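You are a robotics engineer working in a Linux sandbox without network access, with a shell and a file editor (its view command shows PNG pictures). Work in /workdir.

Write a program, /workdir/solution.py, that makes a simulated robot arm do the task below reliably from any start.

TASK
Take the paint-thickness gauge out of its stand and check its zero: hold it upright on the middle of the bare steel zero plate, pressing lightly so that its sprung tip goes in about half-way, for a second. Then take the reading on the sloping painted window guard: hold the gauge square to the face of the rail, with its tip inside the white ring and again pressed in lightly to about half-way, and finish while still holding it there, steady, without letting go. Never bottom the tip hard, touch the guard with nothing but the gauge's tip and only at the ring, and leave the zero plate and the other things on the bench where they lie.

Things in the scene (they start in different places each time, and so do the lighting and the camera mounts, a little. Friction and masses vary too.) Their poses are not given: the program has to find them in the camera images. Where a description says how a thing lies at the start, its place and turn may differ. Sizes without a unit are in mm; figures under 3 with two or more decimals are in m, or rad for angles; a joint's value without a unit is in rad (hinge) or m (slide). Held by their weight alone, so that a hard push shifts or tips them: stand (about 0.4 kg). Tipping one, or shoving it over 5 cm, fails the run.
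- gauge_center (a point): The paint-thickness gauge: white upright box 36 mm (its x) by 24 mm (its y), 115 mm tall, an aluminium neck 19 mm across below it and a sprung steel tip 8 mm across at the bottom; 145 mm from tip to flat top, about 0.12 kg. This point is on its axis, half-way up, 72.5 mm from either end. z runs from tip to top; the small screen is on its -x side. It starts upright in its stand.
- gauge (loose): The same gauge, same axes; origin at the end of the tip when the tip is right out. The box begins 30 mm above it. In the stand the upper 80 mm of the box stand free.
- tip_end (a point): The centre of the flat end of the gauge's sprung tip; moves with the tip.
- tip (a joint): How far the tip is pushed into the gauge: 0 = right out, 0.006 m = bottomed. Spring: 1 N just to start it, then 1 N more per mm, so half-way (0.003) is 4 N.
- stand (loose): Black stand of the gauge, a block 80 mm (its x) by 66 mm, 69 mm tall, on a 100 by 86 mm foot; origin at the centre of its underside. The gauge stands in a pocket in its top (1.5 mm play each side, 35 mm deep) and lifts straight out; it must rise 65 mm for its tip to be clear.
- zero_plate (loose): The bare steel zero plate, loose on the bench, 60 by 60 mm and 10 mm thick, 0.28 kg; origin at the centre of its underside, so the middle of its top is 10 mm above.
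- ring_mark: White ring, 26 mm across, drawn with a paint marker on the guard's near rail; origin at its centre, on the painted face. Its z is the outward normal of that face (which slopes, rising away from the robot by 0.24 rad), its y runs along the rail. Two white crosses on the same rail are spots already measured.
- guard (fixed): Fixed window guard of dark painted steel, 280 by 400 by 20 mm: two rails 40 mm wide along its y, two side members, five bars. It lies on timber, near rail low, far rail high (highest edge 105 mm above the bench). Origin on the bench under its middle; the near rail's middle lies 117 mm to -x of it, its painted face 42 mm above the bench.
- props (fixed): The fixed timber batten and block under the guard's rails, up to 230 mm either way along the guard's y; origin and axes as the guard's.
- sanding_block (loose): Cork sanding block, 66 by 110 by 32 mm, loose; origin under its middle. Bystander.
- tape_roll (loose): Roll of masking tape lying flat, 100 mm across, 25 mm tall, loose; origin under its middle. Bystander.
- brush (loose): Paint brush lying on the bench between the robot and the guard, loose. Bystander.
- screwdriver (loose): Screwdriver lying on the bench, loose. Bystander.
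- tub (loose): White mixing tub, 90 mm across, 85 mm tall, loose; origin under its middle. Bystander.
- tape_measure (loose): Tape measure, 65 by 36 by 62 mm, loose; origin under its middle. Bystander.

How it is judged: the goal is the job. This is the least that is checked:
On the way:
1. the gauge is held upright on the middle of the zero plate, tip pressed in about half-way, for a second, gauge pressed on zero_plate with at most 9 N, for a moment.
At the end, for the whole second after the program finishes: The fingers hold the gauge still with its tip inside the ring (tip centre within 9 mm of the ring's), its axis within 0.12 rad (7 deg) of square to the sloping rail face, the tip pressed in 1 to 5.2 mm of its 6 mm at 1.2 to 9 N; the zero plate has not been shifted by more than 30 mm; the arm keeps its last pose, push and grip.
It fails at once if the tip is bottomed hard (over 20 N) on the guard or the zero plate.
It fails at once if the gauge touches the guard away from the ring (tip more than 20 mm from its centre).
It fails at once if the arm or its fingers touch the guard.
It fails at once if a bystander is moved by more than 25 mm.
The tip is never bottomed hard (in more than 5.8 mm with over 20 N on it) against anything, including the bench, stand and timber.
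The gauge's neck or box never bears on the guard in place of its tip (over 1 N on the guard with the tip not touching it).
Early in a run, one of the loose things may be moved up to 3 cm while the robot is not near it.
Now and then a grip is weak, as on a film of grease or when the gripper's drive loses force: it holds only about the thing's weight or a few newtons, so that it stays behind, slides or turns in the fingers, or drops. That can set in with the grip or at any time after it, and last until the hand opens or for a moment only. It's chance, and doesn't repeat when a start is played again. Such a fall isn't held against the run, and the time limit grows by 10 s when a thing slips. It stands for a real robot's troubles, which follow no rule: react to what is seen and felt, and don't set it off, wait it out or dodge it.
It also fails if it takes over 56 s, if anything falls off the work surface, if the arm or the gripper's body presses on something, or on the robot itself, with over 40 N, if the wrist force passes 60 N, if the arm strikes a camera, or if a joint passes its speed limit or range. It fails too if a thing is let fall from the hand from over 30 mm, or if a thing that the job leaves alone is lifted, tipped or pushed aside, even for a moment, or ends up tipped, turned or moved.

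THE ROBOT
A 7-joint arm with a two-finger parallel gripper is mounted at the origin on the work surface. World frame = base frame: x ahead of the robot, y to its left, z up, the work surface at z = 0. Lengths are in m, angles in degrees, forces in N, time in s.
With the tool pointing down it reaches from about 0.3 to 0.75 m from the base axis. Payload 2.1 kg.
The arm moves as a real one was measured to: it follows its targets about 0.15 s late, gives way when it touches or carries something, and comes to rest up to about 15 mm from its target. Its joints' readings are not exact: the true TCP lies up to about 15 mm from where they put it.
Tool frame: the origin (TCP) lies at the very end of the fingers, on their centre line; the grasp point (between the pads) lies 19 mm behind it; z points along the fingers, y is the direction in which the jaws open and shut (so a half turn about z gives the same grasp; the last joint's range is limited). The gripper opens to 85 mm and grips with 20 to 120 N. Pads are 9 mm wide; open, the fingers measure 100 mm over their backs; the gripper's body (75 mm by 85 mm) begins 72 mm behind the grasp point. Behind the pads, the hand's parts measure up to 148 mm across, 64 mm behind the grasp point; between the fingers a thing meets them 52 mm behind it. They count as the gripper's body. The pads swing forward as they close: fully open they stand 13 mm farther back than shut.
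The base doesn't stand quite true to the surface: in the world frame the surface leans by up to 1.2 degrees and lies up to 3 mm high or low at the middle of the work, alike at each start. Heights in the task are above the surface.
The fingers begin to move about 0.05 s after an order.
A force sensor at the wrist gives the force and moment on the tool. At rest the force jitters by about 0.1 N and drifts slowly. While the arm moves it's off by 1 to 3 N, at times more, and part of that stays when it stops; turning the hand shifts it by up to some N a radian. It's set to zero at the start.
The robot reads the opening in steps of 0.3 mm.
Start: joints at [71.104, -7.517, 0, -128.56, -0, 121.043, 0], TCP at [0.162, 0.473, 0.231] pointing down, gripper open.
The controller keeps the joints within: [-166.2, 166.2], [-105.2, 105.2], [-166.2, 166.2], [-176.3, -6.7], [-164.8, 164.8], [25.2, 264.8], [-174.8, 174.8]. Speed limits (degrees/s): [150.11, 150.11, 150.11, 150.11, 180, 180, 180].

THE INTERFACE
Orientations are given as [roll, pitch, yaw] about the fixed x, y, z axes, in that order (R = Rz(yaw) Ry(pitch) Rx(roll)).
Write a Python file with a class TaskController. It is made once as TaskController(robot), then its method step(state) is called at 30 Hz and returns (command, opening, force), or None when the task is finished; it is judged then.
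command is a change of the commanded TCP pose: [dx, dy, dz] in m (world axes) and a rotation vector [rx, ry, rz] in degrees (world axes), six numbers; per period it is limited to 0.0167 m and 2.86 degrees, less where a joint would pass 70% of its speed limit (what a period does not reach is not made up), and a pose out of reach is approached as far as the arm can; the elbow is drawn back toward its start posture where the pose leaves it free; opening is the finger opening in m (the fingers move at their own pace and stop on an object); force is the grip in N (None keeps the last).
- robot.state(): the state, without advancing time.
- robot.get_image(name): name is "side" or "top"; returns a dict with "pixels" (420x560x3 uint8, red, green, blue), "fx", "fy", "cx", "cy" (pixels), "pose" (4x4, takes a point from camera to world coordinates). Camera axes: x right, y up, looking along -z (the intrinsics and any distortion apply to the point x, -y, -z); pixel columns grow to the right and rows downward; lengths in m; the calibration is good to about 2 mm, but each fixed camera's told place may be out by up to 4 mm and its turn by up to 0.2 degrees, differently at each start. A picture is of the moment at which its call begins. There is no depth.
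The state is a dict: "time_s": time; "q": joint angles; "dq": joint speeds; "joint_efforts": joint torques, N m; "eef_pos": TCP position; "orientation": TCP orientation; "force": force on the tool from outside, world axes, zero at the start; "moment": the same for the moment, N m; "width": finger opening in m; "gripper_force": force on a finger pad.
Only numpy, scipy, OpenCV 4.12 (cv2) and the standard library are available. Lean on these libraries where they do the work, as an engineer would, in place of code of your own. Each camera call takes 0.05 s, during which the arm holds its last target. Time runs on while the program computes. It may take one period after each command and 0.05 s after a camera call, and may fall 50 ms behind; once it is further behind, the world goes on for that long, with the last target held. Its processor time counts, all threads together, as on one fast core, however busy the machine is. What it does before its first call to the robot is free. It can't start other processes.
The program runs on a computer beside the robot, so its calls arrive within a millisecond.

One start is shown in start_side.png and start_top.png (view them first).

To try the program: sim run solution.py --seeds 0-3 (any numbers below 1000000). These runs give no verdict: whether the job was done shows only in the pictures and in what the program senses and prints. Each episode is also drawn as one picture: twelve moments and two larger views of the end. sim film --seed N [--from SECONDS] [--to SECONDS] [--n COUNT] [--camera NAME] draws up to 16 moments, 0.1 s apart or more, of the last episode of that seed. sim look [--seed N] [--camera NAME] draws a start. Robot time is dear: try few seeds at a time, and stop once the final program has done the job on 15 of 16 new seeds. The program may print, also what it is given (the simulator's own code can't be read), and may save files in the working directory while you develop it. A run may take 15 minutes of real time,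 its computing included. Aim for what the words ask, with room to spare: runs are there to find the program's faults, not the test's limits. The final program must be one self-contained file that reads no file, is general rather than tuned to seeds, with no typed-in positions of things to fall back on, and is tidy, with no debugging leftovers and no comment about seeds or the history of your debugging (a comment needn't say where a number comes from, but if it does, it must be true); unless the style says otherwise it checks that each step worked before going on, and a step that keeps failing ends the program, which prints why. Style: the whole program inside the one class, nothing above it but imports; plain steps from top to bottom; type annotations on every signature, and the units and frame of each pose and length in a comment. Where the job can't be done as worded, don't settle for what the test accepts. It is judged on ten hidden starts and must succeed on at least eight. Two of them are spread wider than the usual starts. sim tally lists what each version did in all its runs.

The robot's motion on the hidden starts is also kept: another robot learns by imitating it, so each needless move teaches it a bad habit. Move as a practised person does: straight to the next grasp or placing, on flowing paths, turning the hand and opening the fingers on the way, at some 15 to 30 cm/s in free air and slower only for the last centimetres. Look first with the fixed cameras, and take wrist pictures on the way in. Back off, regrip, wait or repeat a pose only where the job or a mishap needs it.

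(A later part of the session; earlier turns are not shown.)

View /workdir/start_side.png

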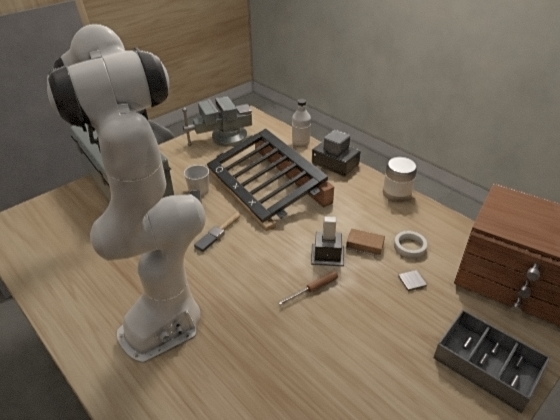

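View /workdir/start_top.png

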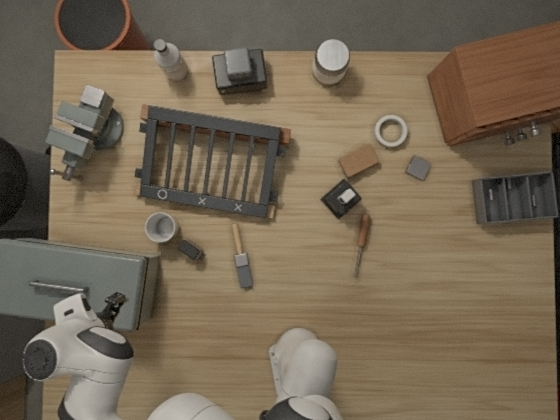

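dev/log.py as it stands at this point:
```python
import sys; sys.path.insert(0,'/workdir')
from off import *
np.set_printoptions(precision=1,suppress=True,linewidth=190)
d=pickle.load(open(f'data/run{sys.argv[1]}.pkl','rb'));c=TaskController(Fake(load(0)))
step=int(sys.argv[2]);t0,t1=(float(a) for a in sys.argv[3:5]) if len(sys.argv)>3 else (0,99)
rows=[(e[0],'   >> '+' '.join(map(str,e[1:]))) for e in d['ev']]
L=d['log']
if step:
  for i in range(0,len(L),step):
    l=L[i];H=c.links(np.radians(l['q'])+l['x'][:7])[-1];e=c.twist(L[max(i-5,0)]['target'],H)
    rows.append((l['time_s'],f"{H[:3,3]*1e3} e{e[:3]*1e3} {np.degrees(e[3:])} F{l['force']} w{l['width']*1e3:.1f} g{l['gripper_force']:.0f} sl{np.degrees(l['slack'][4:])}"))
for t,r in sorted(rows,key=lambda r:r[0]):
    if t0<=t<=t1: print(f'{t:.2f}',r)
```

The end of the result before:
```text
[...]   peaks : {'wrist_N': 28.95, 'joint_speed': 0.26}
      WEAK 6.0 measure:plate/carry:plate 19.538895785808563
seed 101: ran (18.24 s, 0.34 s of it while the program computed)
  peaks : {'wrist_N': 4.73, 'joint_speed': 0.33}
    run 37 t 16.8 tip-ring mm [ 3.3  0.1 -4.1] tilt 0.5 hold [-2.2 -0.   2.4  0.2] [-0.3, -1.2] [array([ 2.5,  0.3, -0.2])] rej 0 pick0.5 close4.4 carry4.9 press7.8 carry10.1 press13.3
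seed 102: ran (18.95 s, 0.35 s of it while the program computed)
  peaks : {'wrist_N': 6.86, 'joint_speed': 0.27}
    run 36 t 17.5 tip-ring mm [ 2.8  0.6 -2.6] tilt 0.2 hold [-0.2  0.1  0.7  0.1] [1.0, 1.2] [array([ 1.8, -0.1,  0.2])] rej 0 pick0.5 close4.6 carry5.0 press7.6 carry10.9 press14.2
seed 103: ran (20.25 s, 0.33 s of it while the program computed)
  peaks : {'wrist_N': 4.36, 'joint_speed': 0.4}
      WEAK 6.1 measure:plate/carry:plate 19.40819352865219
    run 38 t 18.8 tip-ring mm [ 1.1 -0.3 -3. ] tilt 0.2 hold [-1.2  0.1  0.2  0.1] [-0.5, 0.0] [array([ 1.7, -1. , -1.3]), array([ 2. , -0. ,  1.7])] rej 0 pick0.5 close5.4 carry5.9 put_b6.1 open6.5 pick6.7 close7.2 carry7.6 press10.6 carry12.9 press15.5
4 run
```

```bash
cd /workdir && sim film --seed 100 --from 4.5 --to 9.2 --n 16 --camera side
```

```text
picture: /workdir/pics/part_1_100.png
```

View /workdir/pics/part_1_100.png

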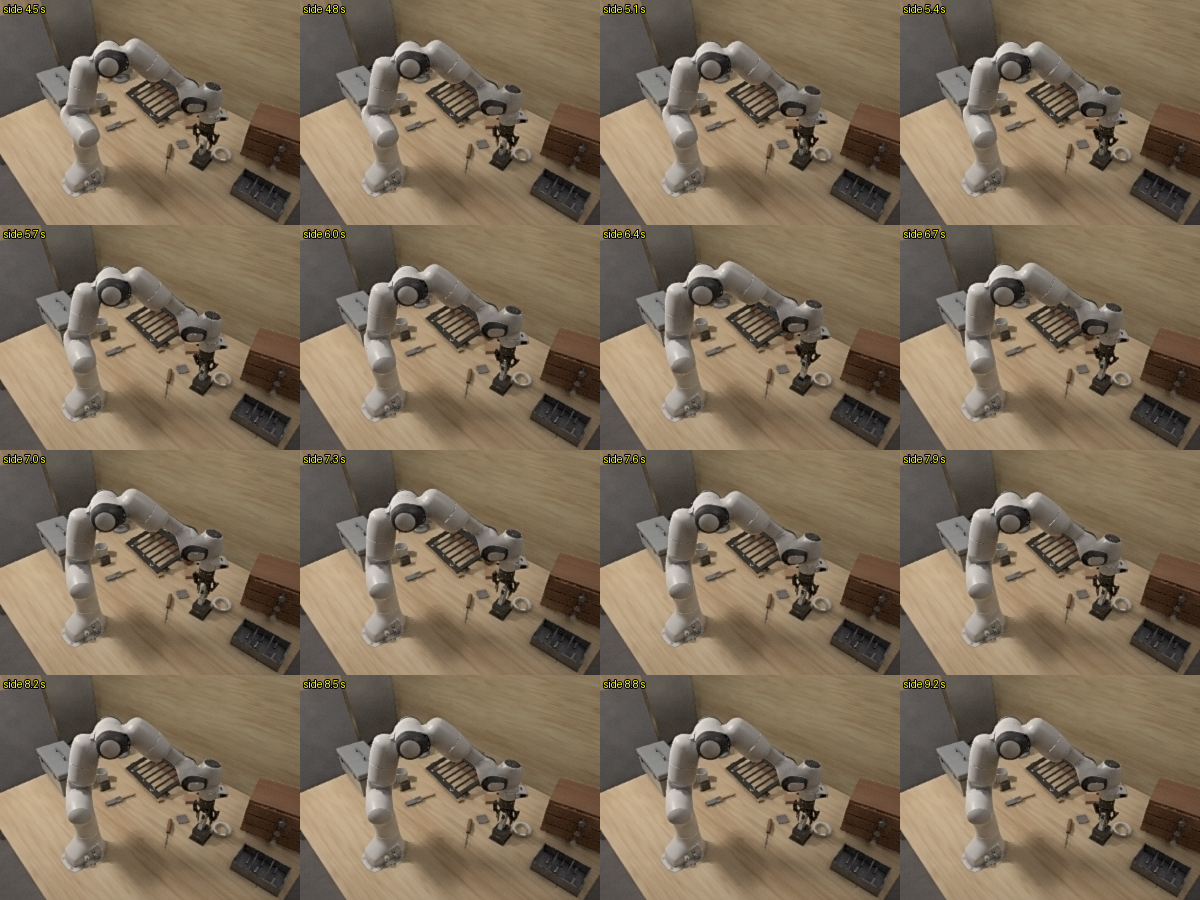

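```bash
cd /workdir && ls -t pics | head; sim film --seed 100 --from 6.0 --to 9.2 --n 4 --camera side; python3 dev/log.py 38 3 5 8.2
```

```text
part_1_100.png
film_64_103.png
film_64_102.png
film_64_101.png
film_64_100.png
z.png
film_60_18.png
film_60_17.png
film_58_24.png
film_57_23.png
picture: /workdir/pics/part_2_100.png
5.03 [ 573.7 -417.6   89.6] e[1.6 1.4 2.3] [ 0.6 -0.4  0.6] F[-1.2 -0.8  0.2] w60.0 g0 sl[ 0.8  0.7 -1.1]
5.13 [ 574.8 -417.3   86.2] e[2.7 1.8 1.9] [ 0.8 -0.6  0.3] F[-1.  -0.8 -0.4] w60.0 g0 sl[ 0.8  0.7 -1.1]
5.23 [ 575.1 -417.4   83.7] e[3.  1.7 1.6] [ 0.8 -0.7  0.1] F[-0.5 -0.  -0.3] w60.0 g0 sl[ 0.7  0.7 -0.9]
5.33 [ 574.7 -417.7   81.8] e[2.6 1.4 1.5] [ 0.6 -0.5 -0. ] F[-0.9  0.3  0.6] w60.0 g0 sl[ 0.6  0.7 -0.8]
5.40    >> PHASE pick/close
5.43 [ 574.  -418.6   80.9] e[1.9 0.6 0.7] [ 0.3 -0.3 -0.1] F[-0.1  0.   0.2] w60.0 g0 sl[ 0.4  0.7 -0.8]
5.53 [ 573.2 -419.6   80.3] e[ 1.1 -0.5  0.1] [ 0.1 -0.1 -0.2] F[-0.3  0.1 -0.2] w52.1 g0 sl[ 0.4  0.7 -0.8]
5.63 [ 572.6 -420.3   79.7] e[ 0.5 -1.2 -0.5] [-0.1  0.1 -0.2] F[-0.4 -0.4 -0.2] w42.2 g0 sl[ 0.4  0.7 -0.8]
5.73 [ 572.3 -420.7   79. ] e[ 0.2 -1.6 -1.2] [-0.2  0.2 -0.1] F[-0.3  0.2 -0. ] w32.2 g0 sl[ 0.4  0.7 -0.9]
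5.83 [ 572.7 -420.6   78.5] e[ 0.6 -1.5 -1.7] [-0.2  0.2 -0. ] F[-2.4  0.8  9.1] w22.6 g56 sl[ 0.5  0.7 -1. ]
5.87    >> correct True [ 1.7 -1.  -1.3]
5.87    >> PHASE measure:plate/carry:plate
5.93 [ 573.1 -420.7   78.6] e[ 1.  -1.6 -1.6] [-0.3  0.1  0. ] F[-0.5  0.1  1.4] w22.6 g59 sl[-0.8 -0.7  0.2]
6.03 [ 572.7 -421.2   78.5] e[-0.4 -0.5 -1.5] [-0.2  0.2 -0.1] F[1.3 0.8 2.4] w22.6 g59 sl[-0.8 -0.7  0.4]
6.10    >> PHASE measure:plate/carry:plate/put_back
6.13 [ 572.6 -421.2   78.7] e[-0.5 -0.5 -5.6] [-0.5  0.4 -0.2] F[ 0.5  0.9 -0.9] w24.0 g6 sl[-0.7  0.1  0.4]
6.23 [ 573.  -421.7   80.7] e[-0.1 -1.  -9.2] [-0.7  0.4 -0.4] F[ 0.1  0.9 -0.6] w24.0 g3 sl[-0.2  0.7  0. ]
6.33 [ 574.5 -422.7   84.6] e[ 1.4 -2.  -3.6] [-0.7  0.  -0.4] F[-0.  -0.2 -0.2] w24.0 g2 sl[ 0.3  0.7 -0.4]
6.43 [ 574.8 -422.9   85.6] e[ 1.7 -2.2  1.4] [-0.5 -0.3 -0.5] F[ 0.1 -0.1  0.8] w24.0 g2 sl[ 0.7  0.7 -0.7]
6.47    >> PHASE seek/open
6.53 [ 574.3 -422.3   84.4] e[ 1.2 -1.7  4.2] [-0.1 -0.4 -0.6] F[-0.2 -0.5  0.6] w25.4 g0 sl[ 0.2 -0.7  1. ]
6.63 [ 573.9 -422.1   83.6] e[-0.8  0.7 -1.7] [ 0.5 -0.1 -0.6] F[-0.7 -0.7  0.3] w39.8 g0 sl[ 0.1 -0.7  0.9]
6.73    >> fit side sight_wrist.rim 0.65 [-0.2 -0.8] 0.0
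6.73    >> fit side sight_wrist.flanks 0.64 [-1.2  0. ] 0.0
6.73    >> fit side fit_flat.<lambda> 0.42 [-0.1 -1.3] 2.8
6.73    >> fit side fit_flat.<lambda> 0.42 [-0.2 -0.8] 1.0
6.73    >> PHASE pick
6.73 [ 573.2 -421.9   82.7] e[-1.5  0.9 -2.6] [ 0.5  0.  -0.9] F[-0.3 -0.7  0.4] w54.9 g0 sl[ 0.2 -0.7  0. ]
6.88 [ 573.3 -421.3   82.3] e[-1.4  1.5 -3. ] [ 0.3  0.2 -0.7] F[-0.5 -0.1 -0. ] w60.7 g0 sl[ 0.8  0.7 -1.1]
6.98 [ 574.3 -419.6   81.8] e[ 1.8  0.4 -2. ] [-0.1 -0.1 -0.8] F[-0.4 -0.  -0.3] w60.0 g0 sl[ 0.8  0.7 -1.1]
7.08 [ 574.9 -418.7   81.7] e[3.  0.5 0.1] [ 0.1 -0.2 -0.5] F[-0.3  0.4 -0.1] w60.0 g0 sl[ 0.8  0.7 -1.1]
7.15    >> PHASE pick/close
7.18 [ 574.5 -419.    81.5] e[2.8 0.  1.7] [ 0.2 -0.2 -0.3] F[-0.5 -0.2  0.3] w60.0 g0 sl[ 0.8  0.7 -1.1]
7.28 [ 573.8 -419.6   81.3] e[ 2.2 -0.7  1.6] [ 0.2 -0.2 -0.1] F[ 0.1 -0.5 -0. ] w52.1 g0 sl[ 0.7  0.7 -1.1]
7.38 [ 573.3 -420.1   81.1] e[ 1.7 -1.1  1.4] [ 0.1 -0.1  0. ] F[ 0.1 -0.3 -0.4] w42.2 g0 sl[ 0.7  0.7 -1.1]
7.48 [ 573.1 -420.2   80.9] e[ 1.5 -1.2  1.2] [ 0.1 -0.   0.2] F[-0.5 -0.3 -0.2] w32.2 g0 sl[ 0.6  0.7 -1. ]
7.58 [ 573.1 -420.2   80.9] e[ 1.4 -1.3  1.2] [0.  0.  0.3] F[-0.5 -0.3  4.5] w22.6 g56 sl[ 0.6  0.7 -0.9]
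7.62    >> correct True [ 2.  -0.   1.7]
7.62    >> PHASE measure:plate/carry:plate
7.68 [ 572.8 -419.8   80.9] e[ 1.1 -0.8  1.3] [0.1 0.  0.4] F[-1.5  0.3  7.4] w22.6 g60 sl[ 0.3 -0.7 -1. ]
7.78 [ 572.6 -419.8   81. ] e[-0.5  0.3 -1.4] [-0.   0.1  0.2] F[ 0.3 -0.5 -0.6] w22.6 g59 sl[ 0.  -0.7 -0.7]
7.88 [ 572.4 -420.5   81.7] e[-0.7 -0.3 -5. ] [-0.2  0.2  0.4] F[-0.5  0.4 -1.1] w22.6 g59 sl[-0.2 -0.7 -0.5]
7.98 [ 572.7 -421.5   85.3] e[-0.5 -1.4 -7.1] [-0.4  0.1  0.5] F[ 0.4  0.2 -1.5] w22.6 g59 sl[-0.6 -0.7 -0.1]
8.08 [ 572.8 -421.6   92.7] e[-0.3 -1.4 -7.2] [-0.5 -0.   0.7] F[-1.4 -0.2 -2.1] w22.6 g59 sl[-0.8 -0.7  0.2]
8.18 [ 572.5 -421.3  103.6] e[-0.6 -1.1 -6.2] [-0.6 -0.   0.8] F[-0.5 -0.8 -1.6] w22.6 g59 sl[-0.8 -0.7  0.7]
```

View /workdir/pics/film_64_100.png

View /workdir/pics/part_2_100.png

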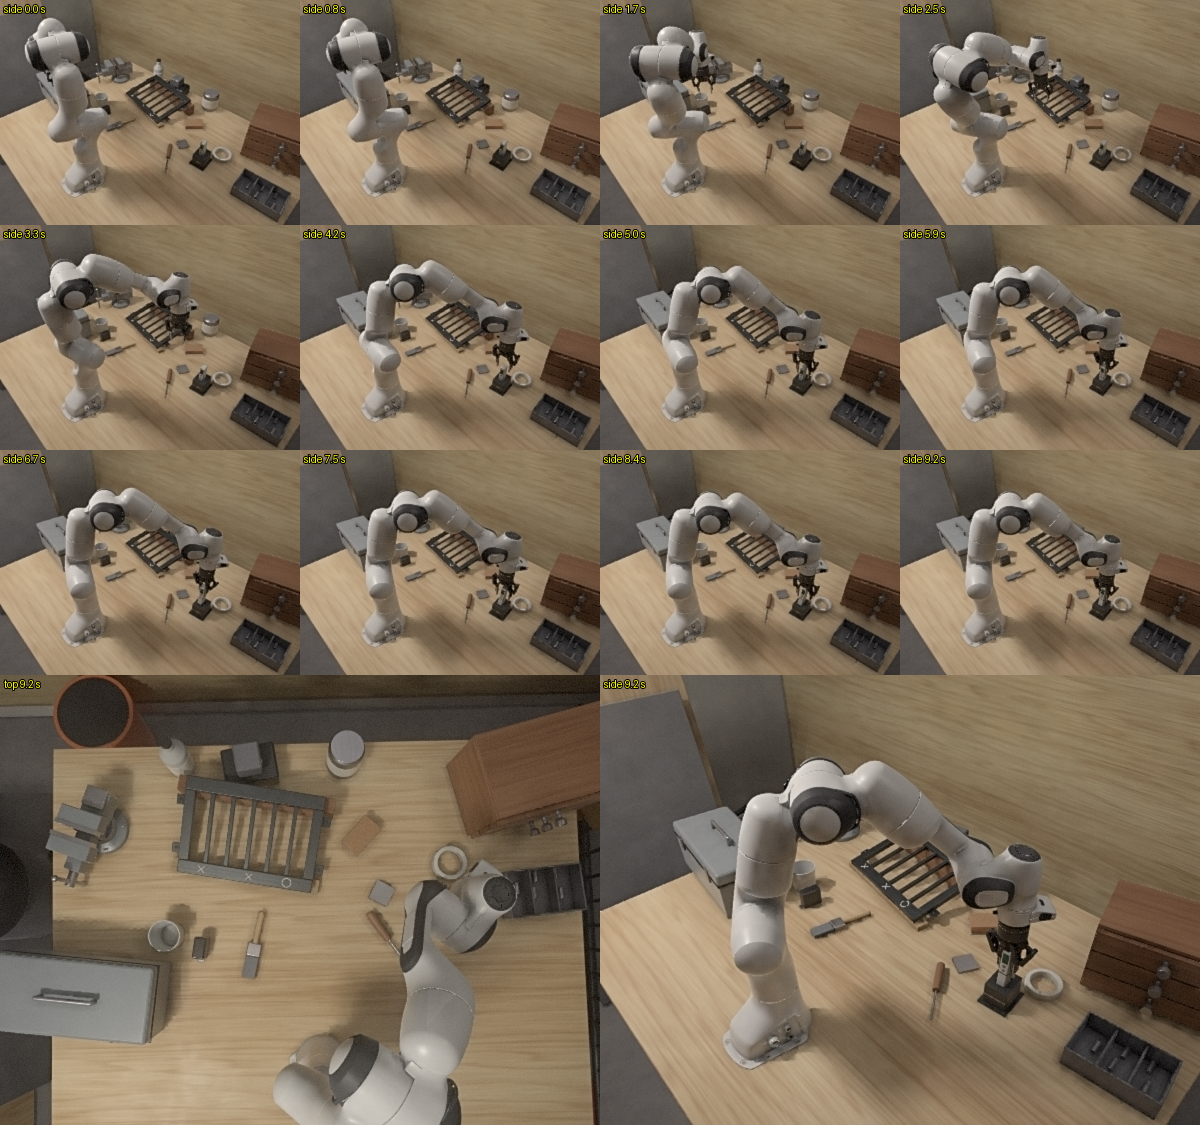

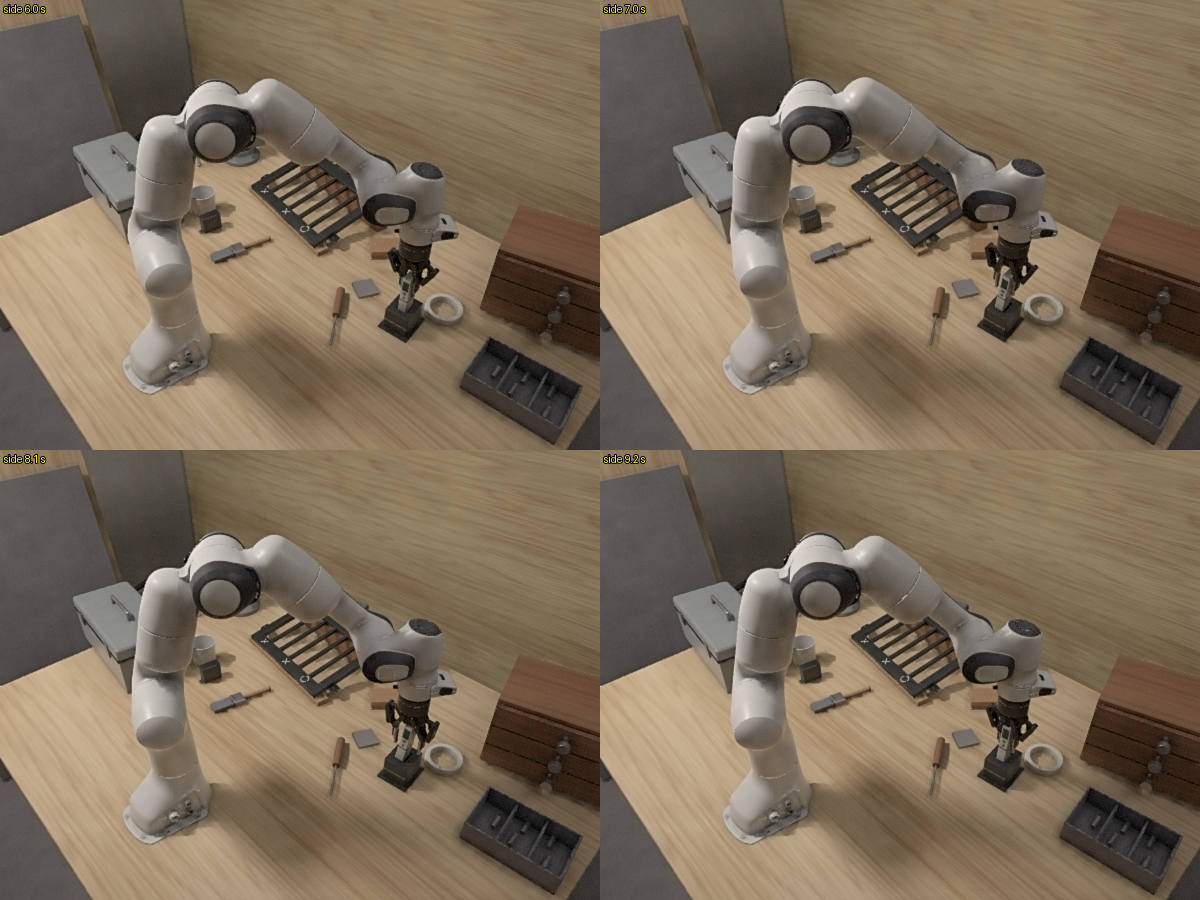

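```bash
cd /workdir && for r in "5.0 5.9" "6.2 6.5" "6.6 7.2" "7.4 9.0"; do set -- $r; sim film --seed 100 --from $1 --to $2 --n 4 --camera side; done; ls -t pics | head -5
python3 - <<'EOF'
import cv2,numpy as np
T=[]
for k in (3,4,5,6):
    im=cv2.imread(f'/workdir/pics/part_{k}_100.png')
    row=[]
    for oy in (0,450):
        for ox in (0,600):
            a=im[oy+235:oy+345,ox+370:ox+450]
            a=cv2.resize(a,None,fx=3.6,fy=3.6,interpolation=cv2.INTER_CUBIC)
            a=np.clip(a*1.5,0,255).astype(np.uint8); a[:18,:70]=im[oy:oy+18,ox:ox+70]
            row.append(a)
    T.append(np.hstack(row))
cv2.imwrite('/workdir/pics/z.png',np.vstack(T))
EOF
```

View /workdir/pics/z.png

```text
picture: /workdir/pics/part_3_100.png
picture: /workdir/pics/part_4_100.png
picture: /workdir/pics/part_5_100.png
picture: /workdir/pics/part_6_100.png
part_6_100.png
part_5_100.png
part_4_100.png
part_3_100.png
part_2_100.png
```

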